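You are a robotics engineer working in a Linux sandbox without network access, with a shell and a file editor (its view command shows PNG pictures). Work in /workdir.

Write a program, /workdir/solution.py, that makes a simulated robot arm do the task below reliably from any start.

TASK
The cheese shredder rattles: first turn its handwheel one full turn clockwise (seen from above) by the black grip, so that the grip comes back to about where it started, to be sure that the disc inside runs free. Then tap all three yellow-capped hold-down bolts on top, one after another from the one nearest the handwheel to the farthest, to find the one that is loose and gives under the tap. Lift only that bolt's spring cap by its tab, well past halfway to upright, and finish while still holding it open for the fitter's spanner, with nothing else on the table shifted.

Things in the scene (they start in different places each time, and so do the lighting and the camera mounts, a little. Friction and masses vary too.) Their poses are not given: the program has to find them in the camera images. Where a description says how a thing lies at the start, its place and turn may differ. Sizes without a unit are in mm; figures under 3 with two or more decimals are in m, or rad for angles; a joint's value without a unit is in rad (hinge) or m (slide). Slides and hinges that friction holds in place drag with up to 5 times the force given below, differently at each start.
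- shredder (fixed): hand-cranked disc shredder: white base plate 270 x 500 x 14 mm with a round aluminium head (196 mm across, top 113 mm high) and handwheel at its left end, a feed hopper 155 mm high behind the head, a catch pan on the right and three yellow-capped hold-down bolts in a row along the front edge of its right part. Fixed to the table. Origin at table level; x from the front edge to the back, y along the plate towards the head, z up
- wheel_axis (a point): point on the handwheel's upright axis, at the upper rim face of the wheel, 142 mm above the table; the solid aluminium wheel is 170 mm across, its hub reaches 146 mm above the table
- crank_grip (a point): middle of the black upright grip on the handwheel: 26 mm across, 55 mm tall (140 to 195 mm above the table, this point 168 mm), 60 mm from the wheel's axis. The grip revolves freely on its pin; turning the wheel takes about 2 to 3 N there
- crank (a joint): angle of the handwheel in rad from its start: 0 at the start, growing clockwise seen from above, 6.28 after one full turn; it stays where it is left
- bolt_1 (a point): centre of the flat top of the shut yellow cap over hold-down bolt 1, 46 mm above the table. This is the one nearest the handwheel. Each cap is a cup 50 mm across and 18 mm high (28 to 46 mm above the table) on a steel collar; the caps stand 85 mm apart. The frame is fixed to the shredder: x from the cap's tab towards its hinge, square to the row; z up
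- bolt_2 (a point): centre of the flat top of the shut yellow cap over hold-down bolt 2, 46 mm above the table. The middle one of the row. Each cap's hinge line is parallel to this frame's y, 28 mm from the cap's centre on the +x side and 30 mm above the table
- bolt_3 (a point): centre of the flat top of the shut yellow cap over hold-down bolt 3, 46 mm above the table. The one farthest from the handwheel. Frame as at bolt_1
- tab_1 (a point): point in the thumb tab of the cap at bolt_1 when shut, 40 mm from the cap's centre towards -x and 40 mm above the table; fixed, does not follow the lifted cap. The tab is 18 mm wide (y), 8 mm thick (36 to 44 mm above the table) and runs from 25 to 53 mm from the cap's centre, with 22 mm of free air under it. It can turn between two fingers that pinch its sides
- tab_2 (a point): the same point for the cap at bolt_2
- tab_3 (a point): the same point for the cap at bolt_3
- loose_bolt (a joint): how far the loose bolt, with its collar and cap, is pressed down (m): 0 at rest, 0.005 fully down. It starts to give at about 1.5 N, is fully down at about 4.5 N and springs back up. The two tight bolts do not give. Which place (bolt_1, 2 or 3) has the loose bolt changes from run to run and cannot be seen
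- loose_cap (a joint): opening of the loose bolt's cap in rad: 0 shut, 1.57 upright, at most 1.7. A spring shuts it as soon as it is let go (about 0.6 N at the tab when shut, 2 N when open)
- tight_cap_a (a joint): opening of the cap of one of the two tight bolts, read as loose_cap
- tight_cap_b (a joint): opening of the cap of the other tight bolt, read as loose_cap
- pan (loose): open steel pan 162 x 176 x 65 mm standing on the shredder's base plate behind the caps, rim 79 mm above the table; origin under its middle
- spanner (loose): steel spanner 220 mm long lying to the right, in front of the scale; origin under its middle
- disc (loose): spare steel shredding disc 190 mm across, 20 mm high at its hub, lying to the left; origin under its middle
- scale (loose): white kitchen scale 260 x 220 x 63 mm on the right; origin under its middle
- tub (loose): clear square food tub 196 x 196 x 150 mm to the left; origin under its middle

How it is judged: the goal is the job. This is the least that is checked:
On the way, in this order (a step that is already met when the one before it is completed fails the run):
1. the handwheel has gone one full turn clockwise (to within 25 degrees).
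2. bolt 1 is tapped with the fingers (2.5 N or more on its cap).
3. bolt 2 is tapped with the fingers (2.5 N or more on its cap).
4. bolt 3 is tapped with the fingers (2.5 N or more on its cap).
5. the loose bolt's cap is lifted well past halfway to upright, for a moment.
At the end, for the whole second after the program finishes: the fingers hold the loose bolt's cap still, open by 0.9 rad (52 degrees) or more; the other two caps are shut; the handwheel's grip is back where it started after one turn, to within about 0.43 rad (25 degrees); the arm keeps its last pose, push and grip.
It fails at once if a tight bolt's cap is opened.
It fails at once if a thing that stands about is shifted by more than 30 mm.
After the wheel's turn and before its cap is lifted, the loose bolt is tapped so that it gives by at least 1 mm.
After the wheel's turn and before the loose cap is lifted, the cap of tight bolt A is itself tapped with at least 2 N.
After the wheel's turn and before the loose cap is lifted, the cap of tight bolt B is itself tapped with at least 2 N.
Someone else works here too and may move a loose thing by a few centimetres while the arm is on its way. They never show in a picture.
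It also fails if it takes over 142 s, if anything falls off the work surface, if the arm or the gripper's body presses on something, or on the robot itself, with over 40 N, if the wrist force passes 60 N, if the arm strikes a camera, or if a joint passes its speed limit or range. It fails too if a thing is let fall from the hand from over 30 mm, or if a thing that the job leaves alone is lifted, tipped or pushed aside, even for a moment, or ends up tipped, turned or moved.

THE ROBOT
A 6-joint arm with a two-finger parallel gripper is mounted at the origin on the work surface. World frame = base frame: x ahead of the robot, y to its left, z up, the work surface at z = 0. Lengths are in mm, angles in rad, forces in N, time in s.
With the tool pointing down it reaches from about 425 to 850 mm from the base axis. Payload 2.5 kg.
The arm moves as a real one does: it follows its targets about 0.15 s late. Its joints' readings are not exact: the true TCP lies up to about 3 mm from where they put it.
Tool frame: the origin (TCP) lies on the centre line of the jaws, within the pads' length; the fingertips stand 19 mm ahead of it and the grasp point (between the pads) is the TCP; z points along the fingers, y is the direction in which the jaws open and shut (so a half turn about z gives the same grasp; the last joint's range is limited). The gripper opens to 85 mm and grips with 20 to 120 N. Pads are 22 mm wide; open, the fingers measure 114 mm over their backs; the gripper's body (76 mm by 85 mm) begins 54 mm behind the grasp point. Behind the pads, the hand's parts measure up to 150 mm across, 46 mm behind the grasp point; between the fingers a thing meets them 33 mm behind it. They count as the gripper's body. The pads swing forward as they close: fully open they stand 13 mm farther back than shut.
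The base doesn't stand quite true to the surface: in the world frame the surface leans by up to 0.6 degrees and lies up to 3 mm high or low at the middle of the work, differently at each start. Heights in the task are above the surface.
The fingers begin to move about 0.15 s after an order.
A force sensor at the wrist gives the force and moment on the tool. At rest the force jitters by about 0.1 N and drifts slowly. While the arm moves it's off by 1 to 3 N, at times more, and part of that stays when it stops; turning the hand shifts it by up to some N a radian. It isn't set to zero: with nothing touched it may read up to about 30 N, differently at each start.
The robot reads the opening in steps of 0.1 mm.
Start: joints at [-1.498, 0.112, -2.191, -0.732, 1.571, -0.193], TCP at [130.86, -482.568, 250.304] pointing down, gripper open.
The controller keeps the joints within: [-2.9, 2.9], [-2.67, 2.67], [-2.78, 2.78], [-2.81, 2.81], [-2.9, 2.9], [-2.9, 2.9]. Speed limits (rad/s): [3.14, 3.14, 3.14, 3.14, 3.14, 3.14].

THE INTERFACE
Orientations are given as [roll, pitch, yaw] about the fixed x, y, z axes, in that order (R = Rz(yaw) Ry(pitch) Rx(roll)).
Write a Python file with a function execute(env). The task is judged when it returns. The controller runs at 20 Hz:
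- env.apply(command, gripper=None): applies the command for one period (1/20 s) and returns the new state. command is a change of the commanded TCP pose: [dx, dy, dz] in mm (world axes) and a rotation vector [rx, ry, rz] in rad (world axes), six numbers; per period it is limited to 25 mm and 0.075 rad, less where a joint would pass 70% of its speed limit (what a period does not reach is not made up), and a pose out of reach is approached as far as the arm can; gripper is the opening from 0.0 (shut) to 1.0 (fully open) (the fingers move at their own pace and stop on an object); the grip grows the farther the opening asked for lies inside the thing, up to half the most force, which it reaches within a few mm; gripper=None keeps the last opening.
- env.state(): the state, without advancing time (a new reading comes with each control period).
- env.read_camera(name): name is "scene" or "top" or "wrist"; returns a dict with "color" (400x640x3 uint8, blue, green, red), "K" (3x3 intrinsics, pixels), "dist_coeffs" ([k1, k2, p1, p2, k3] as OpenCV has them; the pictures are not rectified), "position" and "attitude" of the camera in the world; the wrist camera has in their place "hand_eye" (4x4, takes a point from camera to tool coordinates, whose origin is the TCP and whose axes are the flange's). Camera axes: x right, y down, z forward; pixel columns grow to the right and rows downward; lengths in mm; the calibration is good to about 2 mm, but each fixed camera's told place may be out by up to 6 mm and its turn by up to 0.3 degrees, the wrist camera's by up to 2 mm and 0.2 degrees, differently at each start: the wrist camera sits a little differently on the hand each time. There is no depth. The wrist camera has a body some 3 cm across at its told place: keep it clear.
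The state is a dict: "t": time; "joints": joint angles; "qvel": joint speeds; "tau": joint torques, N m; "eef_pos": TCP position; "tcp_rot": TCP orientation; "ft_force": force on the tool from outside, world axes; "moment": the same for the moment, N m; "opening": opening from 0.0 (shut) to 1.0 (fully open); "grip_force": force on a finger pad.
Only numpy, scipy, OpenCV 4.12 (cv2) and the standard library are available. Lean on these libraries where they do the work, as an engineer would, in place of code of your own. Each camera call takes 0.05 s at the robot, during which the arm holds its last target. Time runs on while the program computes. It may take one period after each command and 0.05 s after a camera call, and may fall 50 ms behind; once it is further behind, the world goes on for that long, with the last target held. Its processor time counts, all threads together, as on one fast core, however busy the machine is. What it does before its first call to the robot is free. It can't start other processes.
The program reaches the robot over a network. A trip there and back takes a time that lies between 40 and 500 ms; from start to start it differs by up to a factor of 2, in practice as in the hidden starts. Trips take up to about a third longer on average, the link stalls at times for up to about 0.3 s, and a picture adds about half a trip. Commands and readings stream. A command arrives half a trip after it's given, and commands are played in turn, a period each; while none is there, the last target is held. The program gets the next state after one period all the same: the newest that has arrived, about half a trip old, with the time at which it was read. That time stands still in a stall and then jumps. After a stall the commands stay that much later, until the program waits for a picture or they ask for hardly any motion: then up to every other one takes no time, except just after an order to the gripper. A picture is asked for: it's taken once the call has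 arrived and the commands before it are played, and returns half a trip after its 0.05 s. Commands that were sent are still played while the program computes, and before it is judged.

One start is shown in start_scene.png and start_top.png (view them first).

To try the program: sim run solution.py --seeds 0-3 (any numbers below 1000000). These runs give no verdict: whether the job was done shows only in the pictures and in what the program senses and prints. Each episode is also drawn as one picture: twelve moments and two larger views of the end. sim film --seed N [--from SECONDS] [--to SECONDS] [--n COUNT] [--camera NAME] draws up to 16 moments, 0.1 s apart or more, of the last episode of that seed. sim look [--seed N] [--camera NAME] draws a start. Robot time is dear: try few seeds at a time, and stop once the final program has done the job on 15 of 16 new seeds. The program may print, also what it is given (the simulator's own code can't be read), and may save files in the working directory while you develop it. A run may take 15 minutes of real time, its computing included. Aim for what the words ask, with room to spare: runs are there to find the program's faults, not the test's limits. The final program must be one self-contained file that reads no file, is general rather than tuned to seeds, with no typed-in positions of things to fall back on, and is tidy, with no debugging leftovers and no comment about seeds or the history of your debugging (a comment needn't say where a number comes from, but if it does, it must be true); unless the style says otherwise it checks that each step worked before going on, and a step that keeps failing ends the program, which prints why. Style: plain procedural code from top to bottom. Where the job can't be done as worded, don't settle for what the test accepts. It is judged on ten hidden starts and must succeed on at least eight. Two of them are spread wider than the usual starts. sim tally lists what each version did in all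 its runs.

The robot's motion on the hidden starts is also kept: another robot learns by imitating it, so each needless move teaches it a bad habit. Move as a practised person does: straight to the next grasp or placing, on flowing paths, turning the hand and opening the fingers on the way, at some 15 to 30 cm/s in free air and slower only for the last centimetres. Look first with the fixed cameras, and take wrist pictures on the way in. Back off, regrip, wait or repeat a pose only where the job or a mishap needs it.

View /workdir/start_scene.png

View /workdir/start_top.png

```bash
cd /workdir; ls -la; sim --help; sim run --help; sim look --help; sim film --help; nproc; python3 -V
```

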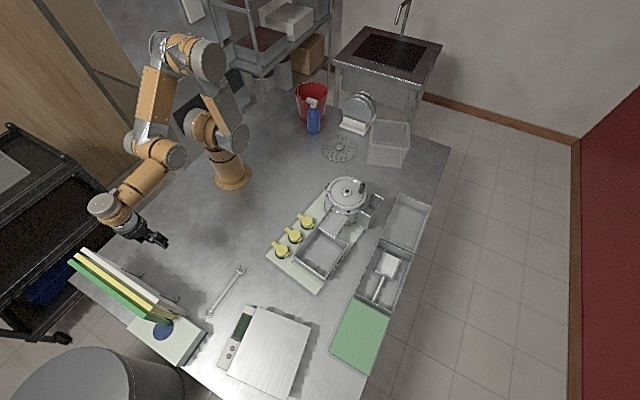

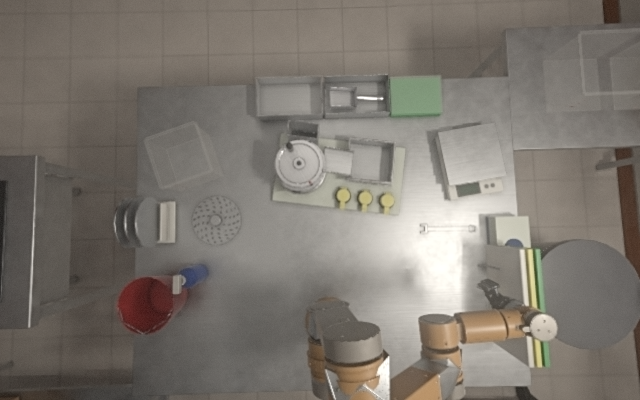

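```text
total 708
drwxr-xr-x  3 agent agent   4096 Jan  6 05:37 .
drwxr-xr-x 23 root  root    4096 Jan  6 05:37 ..
drwxr-xr-x  2 agent agent   4096 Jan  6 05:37 pics
-rw-r--r--  1 agent agent 401642 Jan  1  1970 start_scene.png
-rw-r--r--  1 agent agent 306008 Jan  1  1970 start_top.png
usage: sim [-h] {run,look,film,tally} ...

positional arguments:
  {run,look,film,tally}

options:
  -h, --help            show this help message and exit
usage: sim run [-h] [--seeds SEEDS] [--film] program

positional arguments:
  program

options:
  -h, --help     show this help message and exit
  --seeds SEEDS
  --film
usage: sim look [-h] [--seed SEED] [--camera CAMERA]

options:
  -h, --help       show this help message and exit
  --seed SEED
  --camera CAMERA
usage: sim film [-h] [--seed SEED] [--from START] [--to STOP] [--n N]
                [--camera CAMERA]

options:
  -h, --help       show this help message and exit
  --seed SEED
  --from START
  --to STOP
  --n N
  --camera CAMERA
4
Python 3.13.15
```

```bash
cd /workdir; mkdir -p d; cat > probe0.py <<'E'
import numpy as np, cv2, pickle, time, os
def execute(env):
    s=env.state(); print(s)
    out={'s':s}
    for n in ['top','scene','wrist']:
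        c=env.read_camera(n); out[n]=c
        print(n,{k:v for k,v in c.items() if k!='color'}, env.state()['t'])
    k=len(os.listdir('d'))
    pickle.dump(out,open('d/p0_%d_%d.pkl'%(k,os.getpid()),'wb'))
E
sim run probe0.py --seeds 0-1; ls d pics; sim tally; sim look --seed 2 --camera top
```

```text
seed 0: ran (3.53 s)
  peaks (forces smoothed over 0.04 s; joint_speed as a share of its limit): {'wrist_N': 0.02, 'joint_speed': 0.0}
  printed:
    {'t': 0.0, 'joints': array([-1.49849582,  0.11151907, -2.19105961, -0.7271295 ,  1.57080874,
           -0.19252989]), 'qvel': array([ 0.00057927, -0.00070446, -0.00181203, -0.00076853, -0.00100843,
           -0.00010693]), 'tau': array([-6.05296644e-02, -3.01777695e+01,  2.24063954e+01, -5.85671020e+00,
           -1.69768835e-03,  3.59079210e-03]), 'eef_pos': array([ 130.79134519, -481.56395095,  249.23221221]), 'tcp_rot': array([-3.14069017,  0.00456451, -1.3059639 ]), 'ft_force': array([  3.12714895,   6.04606565, -10.12943603]), 'moment': array([ 0.20612921, -0.01092941,  0.05762721]), 'grip_force': 0.0, 'opening': 1.000046838407494}
    top {'K': array([[323.31070019,   0.        , 320.21131955],
           [  0.        , 323.31070019, 198.92069764],
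           [  0.        ,   0.        ,   1.        ]]), 'dist_coeffs': array([0.02113162, 0.        , 0.        , 0.        , 0.        ]), 'position': array([ 357.69590314,  -10.77228951, 1256.38190173]), 'attitude': array([-3.03088758,  0.00355799, -1.57813572])} 0.5333
    scene {'K': array([[265.40896432,   0.        , 318.72380176],
           [  0.        , 265.40896432, 195.85935526],
           [  0.        ,   0.        ,   1.        ]]), 'dist_coeffs': array([-0.00475653,  0.        ,  0.        ,  0.        ,  0.        ]), 'position': array([ 783.45085909, -524.92118971, 1096.7214451 ]), 'attitude': array([-2.57934496e+00, -2.50059201e-03,  5.36184629e-01])} 1.2583
    wrist {'K': array([[300.16251676,   0.        , 314.8619322 ],
           [  0.        , 300.16251676, 198.40305412],
           [  0.        ,   0.        ,   1.        ]]), 'dist_coeffs': array([-0.00378998,  0.        ,  0.        ,  0.        ,  0.        ]), 'hand_eye': array([[ 7.69691222e-04, -9.58904029e-01, -2.83729574e-01,
             7.25187717e+01],
           [ 9.99999575e-01,  8.81861094e-04, -2.67611374e-04,
            -2.49753701e+01],
           [ 5.06823697e-04, -2.83729247e-01,  9.58904300e-01,
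            -1.25402539e+02],
           [ 0.00000000e+00,  0.00000000e+00,  0.00000000e+00,
             1.00000000e+00]])} 2.0083
seed 1: ran (2.73 s)
  peaks (forces smoothed over 0.04 s; joint_speed as a share of its limit): {'wrist_N': 0.04, 'joint_speed': 0.0}
  printed:
    {'t': 0.0, 'joints': array([-1.49855976,  0.11647888, -2.1910767 , -0.72718451,  1.57078717,
           -0.19249305]), 'qvel': array([-0.00029227,  0.00040774, -0.00055067,  0.00041703,  0.0013752 ,
            0.00074774]), 'tau': array([ 1.82374612e-01, -2.58789416e+01,  2.22601755e+01, -5.81117565e+00,
            1.72845073e-02,  8.32914342e-03]), 'eef_pos': array([ 130.73274554, -481.25194484,  246.80863837]), 'tcp_rot': array([-3.13976987,  0.00939966, -1.3060581 ]), 'ft_force': array([ 0.91021826, -5.73844764, -2.61132558]), 'moment': array([ 0.01772323, -0.00306277,  0.0201884 ]), 'grip_force': 0.0, 'opening': 1.000046838407494}
    top {'K': array([[323.31070019,   0.        , 320.21131955],
           [  0.        , 323.31070019, 198.92069764],
           [  0.        ,   0.        ,   1.        ]]), 'dist_coeffs': array([0.02113162, 0.        , 0.        , 0.        , 0.        ]), 'position': array([ 349.65366755,    7.17427642, 1276.42494382]), 'attitude': array([-3.03061472e+00,  1.25693530e-03, -1.59120588e+00])} 0.3333
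    scene {'K': array([[265.40896432,   0.        , 318.72380176],
           [  0.        , 265.40896432, 195.85935526],
           [  0.        ,   0.        ,   1.        ]]), 'dist_coeffs': array([-0.00475653,  0.        ,  0.        ,  0.        ,  0.        ]), 'position': array([ 795.22425913, -541.89967973, 1057.77457771]), 'attitude': array([-2.54527745,  0.00307243,  0.5226158 ])} 0.8167
    wrist {'K': array([[300.16251676,   0.        , 314.8619322 ],
           [  0.        , 300.16251676, 198.40305412],
           [  0.        ,   0.        ,   1.        ]]), 'dist_coeffs': array([-0.00378998,  0.        ,  0.        ,  0.        ,  0.        ]), 'hand_eye': array([[ 7.69691222e-04, -9.58904029e-01, -2.83729574e-01,
             7.25185191e+01],
           [ 9.99999575e-01,  8.81861094e-04, -2.67611374e-04,
            -2.49717178e+01],
           [ 5.06823697e-04, -2.83729247e-01,  9.58904300e-01,
            -1.25405765e+02],
           [ 0.00000000e+00,  0.00000000e+00,  0.00000000e+00,
             1.00000000e+00]])} 1.2917
2 run
d:
p0_0_862.pkl
p0_1_861.pkl

pics:
version 1, probe0.py: 2 runs, on seeds 0-1; peak wrist force 0 N, highest fall 0 mm, largest shift of a thing to be left alone 0 mm
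The program as it stands hasn't run.
picture: /workdir/pics/look_1.png
```

```bash
cd /workdir; for s in 3 4 5 6 7 8 9 10 11 12 13; do sim look --seed $s --camera top; done; ls pics; python3 -c "
import pickle,cv2,glob,numpy as np
r=[]
for f in sorted(glob.glob('d/p0*')):
    d=pickle.load(open(f,'rb'))
    r.append(np.hstack([d[n]['color'] for n in ['top','scene','wrist']]))
cv2.imwrite('a.png',np.vstack(r))
print(cv2.imread('pics/look_1.png').shape)
"
```

View /workdir/a.png

```text
picture: /workdir/pics/look_2.png
picture: /workdir/pics/look_3.png
picture: /workdir/pics/look_4.png
picture: /workdir/pics/look_5.png
picture: /workdir/pics/look_6.png
picture: /workdir/pics/look_7.png
picture: /workdir/pics/look_8.png
picture: /workdir/pics/look_9.png
picture: /workdir/pics/look_10.png
picture: /workdir/pics/look_11.png
picture: /workdir/pics/look_12.png
look_1.png
look_10.png
look_11.png
look_12.png
look_2.png
look_3.png
look_4.png
look_5.png
look_6.png
look_7.png
look_8.png
look_9.png
(400, 640, 3)
```

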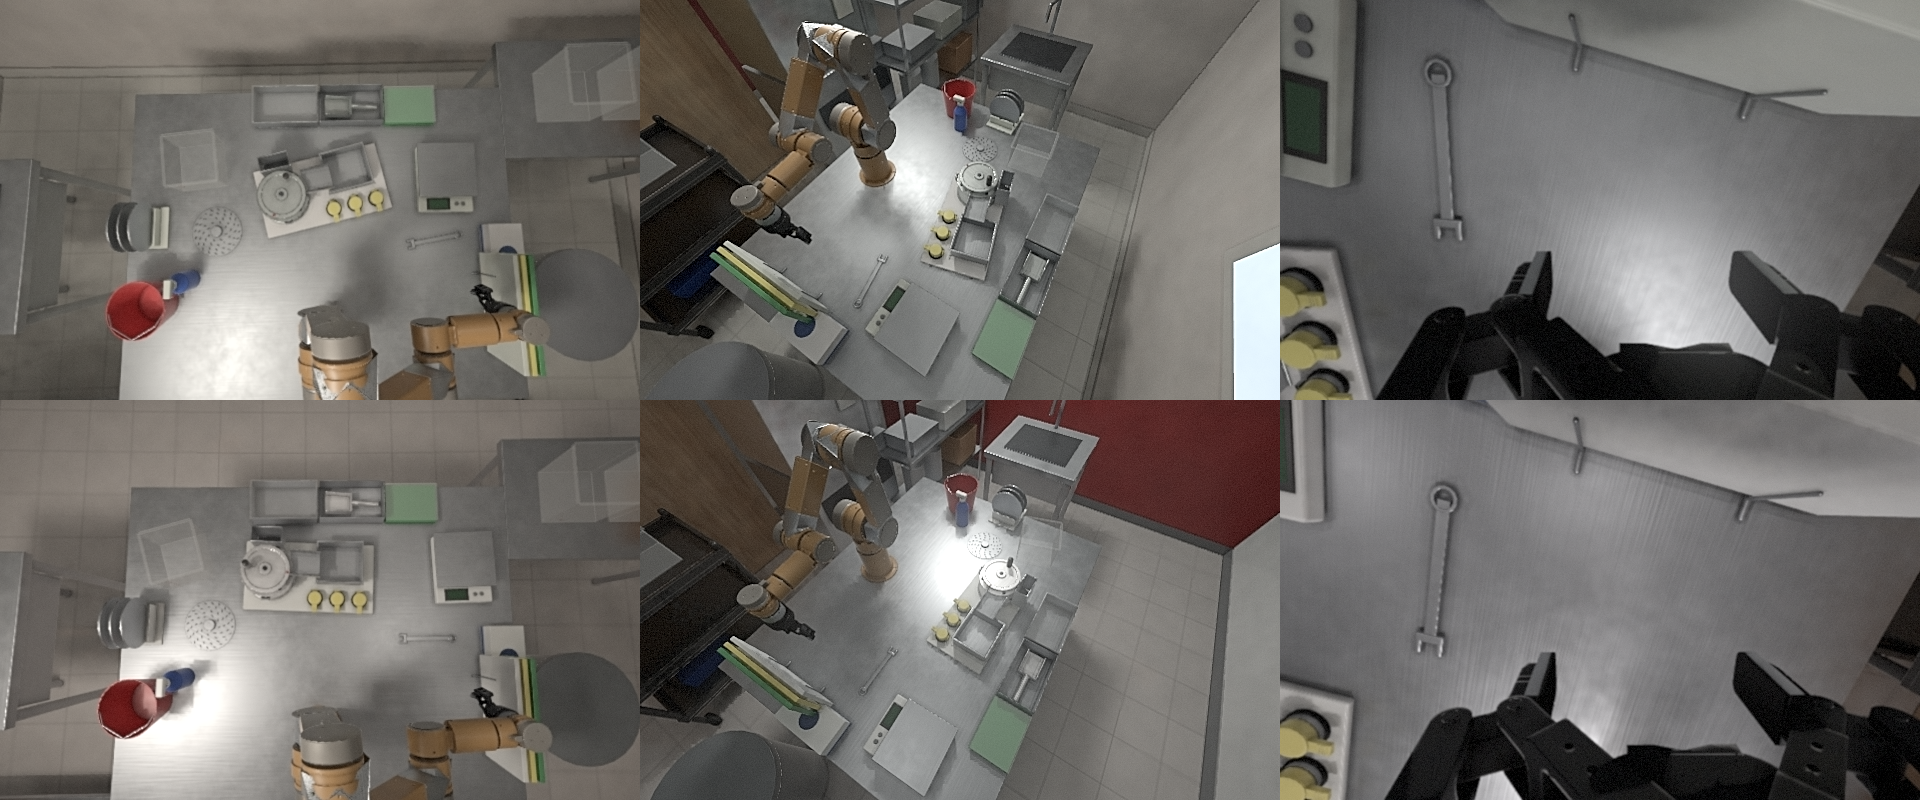

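```bash
cd /workdir; python3 -c "
import cv2,numpy as np
r=[cv2.resize(cv2.imread('pics/look_%d.png'%i)[90:260,210:440],None,fx=2.2,fy=2.2,interpolation=cv2.INTER_CUBIC) for i in range(1,13)]
cv2.imwrite('a.png',np.vstack([np.hstack(r[i:i+4]) for i in (0,4,8)]))
import pickle,glob
r=[]
for f in sorted(glob.glob('d/p0*')):
    d=pickle.load(open(f,'rb'))
    r.append(np.hstack([cv2.resize(x,None,fx=5,fy=5,interpolation=cv2.INTER_CUBIC) for x in (d['top']['color'][120:260,230:400],d['scene']['color'][150:290,260:400])]))
cv2.imwrite('b.png',np.vstack(r))
"
```

View /workdir/a.png

View /workdir/b.png

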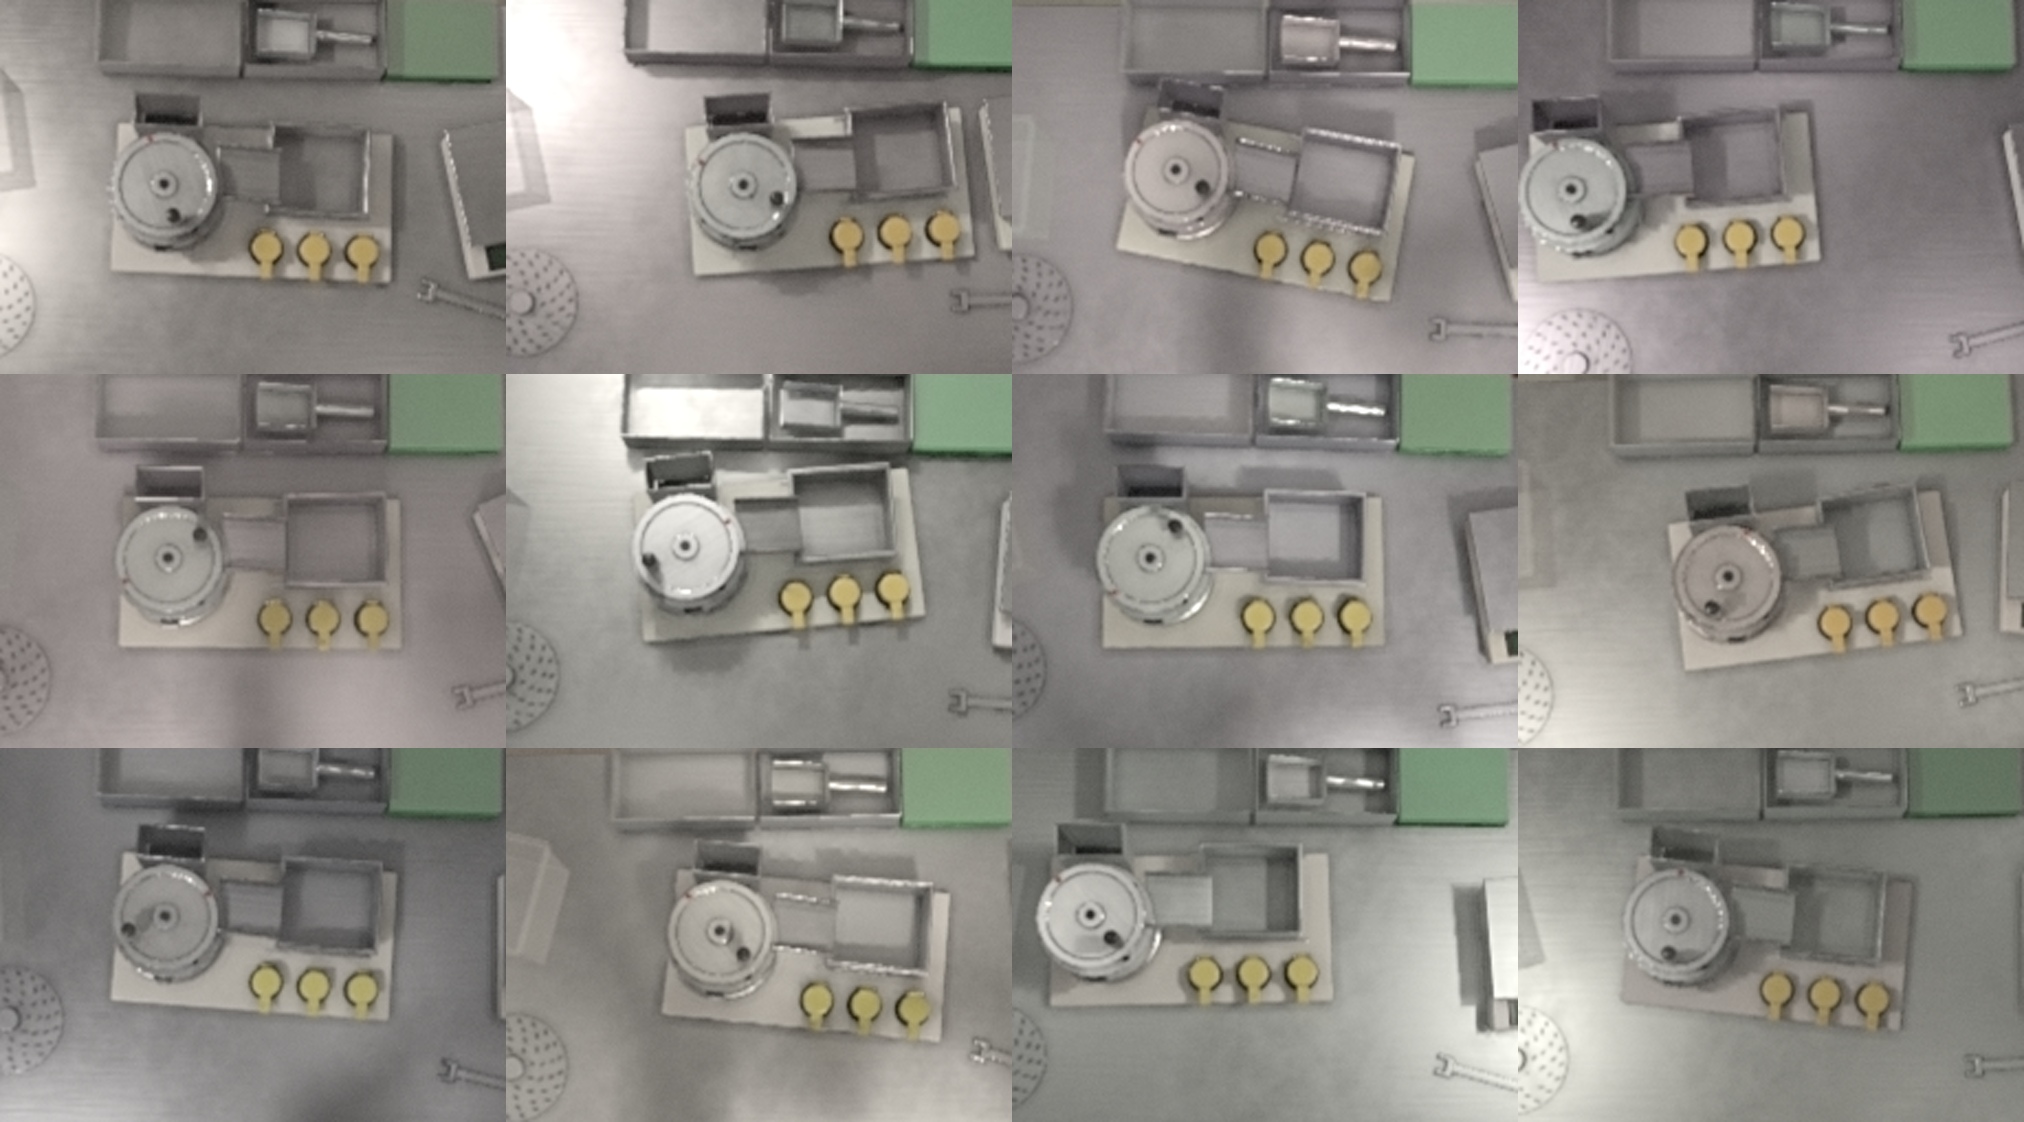

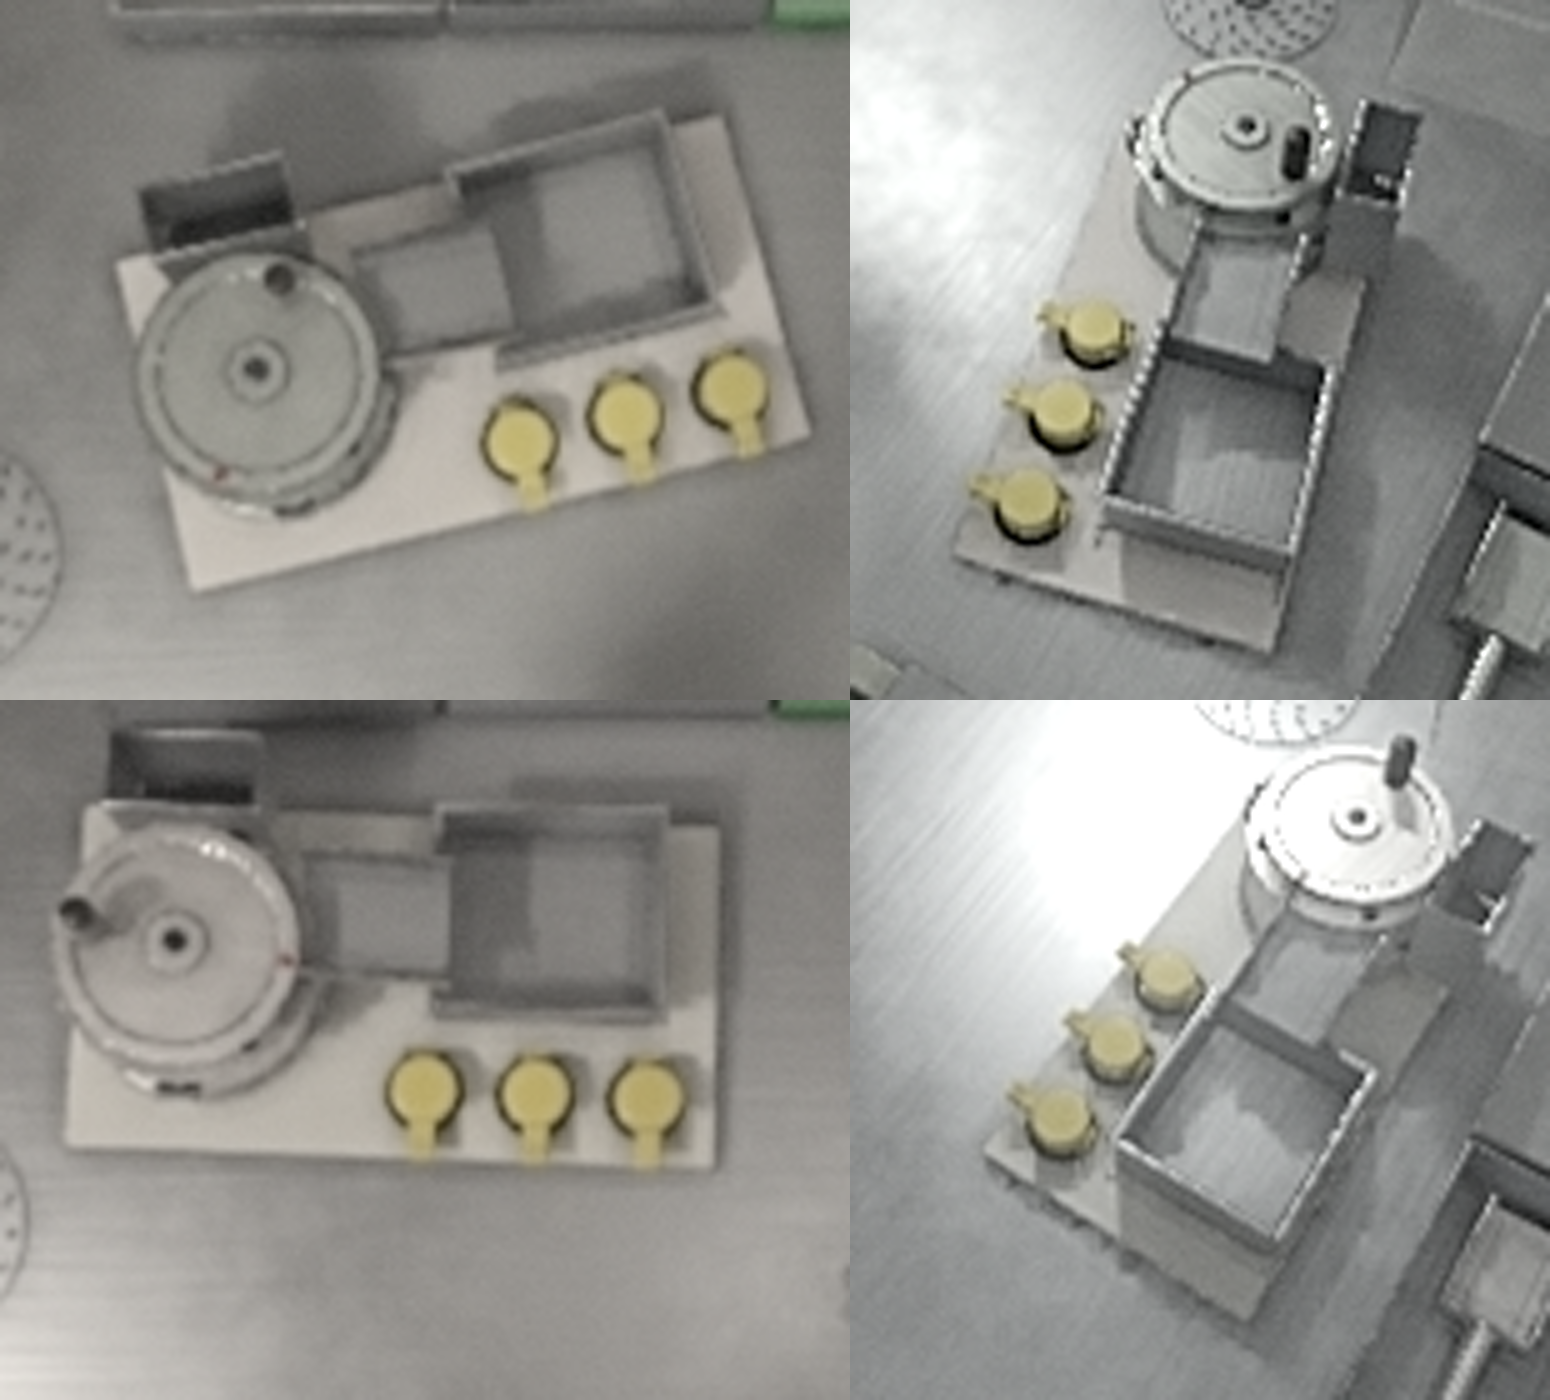

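```bash
cd /workdir; cat > vis0.py <<'E'
import numpy as np, cv2, pickle, glob
from scipy.spatial.transform import Rotation as Rot
def back(c,uv,z):
    R=Rot.from_euler('xyz',c['attitude']).as_matrix()
    n=cv2.undistortPoints(np.float64(uv).reshape(-1,1,2),c['K'],c['dist_coeffs']).reshape(-1,2)
    d=np.c_[n,np.ones(len(n))]@R.T
    return c['position']+d*((z-c['position'][2])/d[:,2])[:,None]
if __name__=='__main__':
  for f in sorted(glob.glob('d/p0*')):
    d=pickle.load(open(f,'rb'));c=d['top']
    im=c['color'].astype(np.float32)
    y=(np.minimum(im[...,1],im[...,2])-im[...,0])/(im.max(2)+10)
    n,l,st,ce=cv2.connectedComponentsWithStats((y>0.2).astype(np.uint8))
    for i in range(1,n):
        if st[i,4]>40: print(st[i],back(c,ce[i],46))
    print(back(c,[[230+257/5-.5,120+369/5-.5],[230+175/5-.5,120+240/5-.5]],146))
E
python3 vis0.py
```

```text
[368 190  16  20 216] [[ 483.22927348 -207.88676138   46.        ]]
[347 195  16  21 217] [[ 465.47423895 -127.21199482   46.        ]]
[326 200  16  21 221] [[447.05829532 -45.61386379  46.        ]]
[ 430  254  103   96 2774] [[  27.74915772 -583.13072358   46.        ]]
[413 327  39  41 345] [[ -58.98541357 -374.30495104   46.        ]]
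[527 343  13  34 317] [[-106.34660294 -742.47622745   46.        ]]
[300 352  11  34 226] [[-122.78714012   71.33128262   46.        ]]
[313 357  55  29 585] [[-134.45303338  -90.97026171   46.        ]]
[392 378  38  22 442] [[-209.85093983 -322.94083586   46.        ]]
[344 390  19  10 128] [[-219.719539    -93.58123412   46.        ]]
[[498.40063335 144.1328576  146.        ]
 [592.04431849 201.70840896 146.        ]]
[307 190  16  21 228] [[493.21527064  13.87476939  46.        ]]
[329 191  16  21 234] [[488.80024144 -69.80055603  46.        ]]
[351 192  16  20 223] [[ 485.63041982 -153.32141444   46.        ]]
[520 258  14  61 594] [[ 161.4854644  -749.64986752   46.        ]]
[ 409  319  109   37 2527] [[  -6.61058879 -518.65770153   46.        ]]
[527 350  12  33 305] [[-103.55077442 -747.32887647   46.        ]]
[293 354   7  23  70] [[-98.68538663  81.06056461  46.        ]]
[412 355  34   9  97] [[ -78.75240689 -379.28469673   46.        ]]
[302 360  58  35 776] [[-137.00005218  -66.6072683    46.        ]]
[439 362  10  12  69] [[-109.14482191 -439.44786299   46.        ]]
[403 384  22  16 212] [[-193.35774466 -337.46950665   46.        ]]
[[501.78683965 128.24813252 146.        ]
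 [593.06941369 186.0341621  146.        ]]
```

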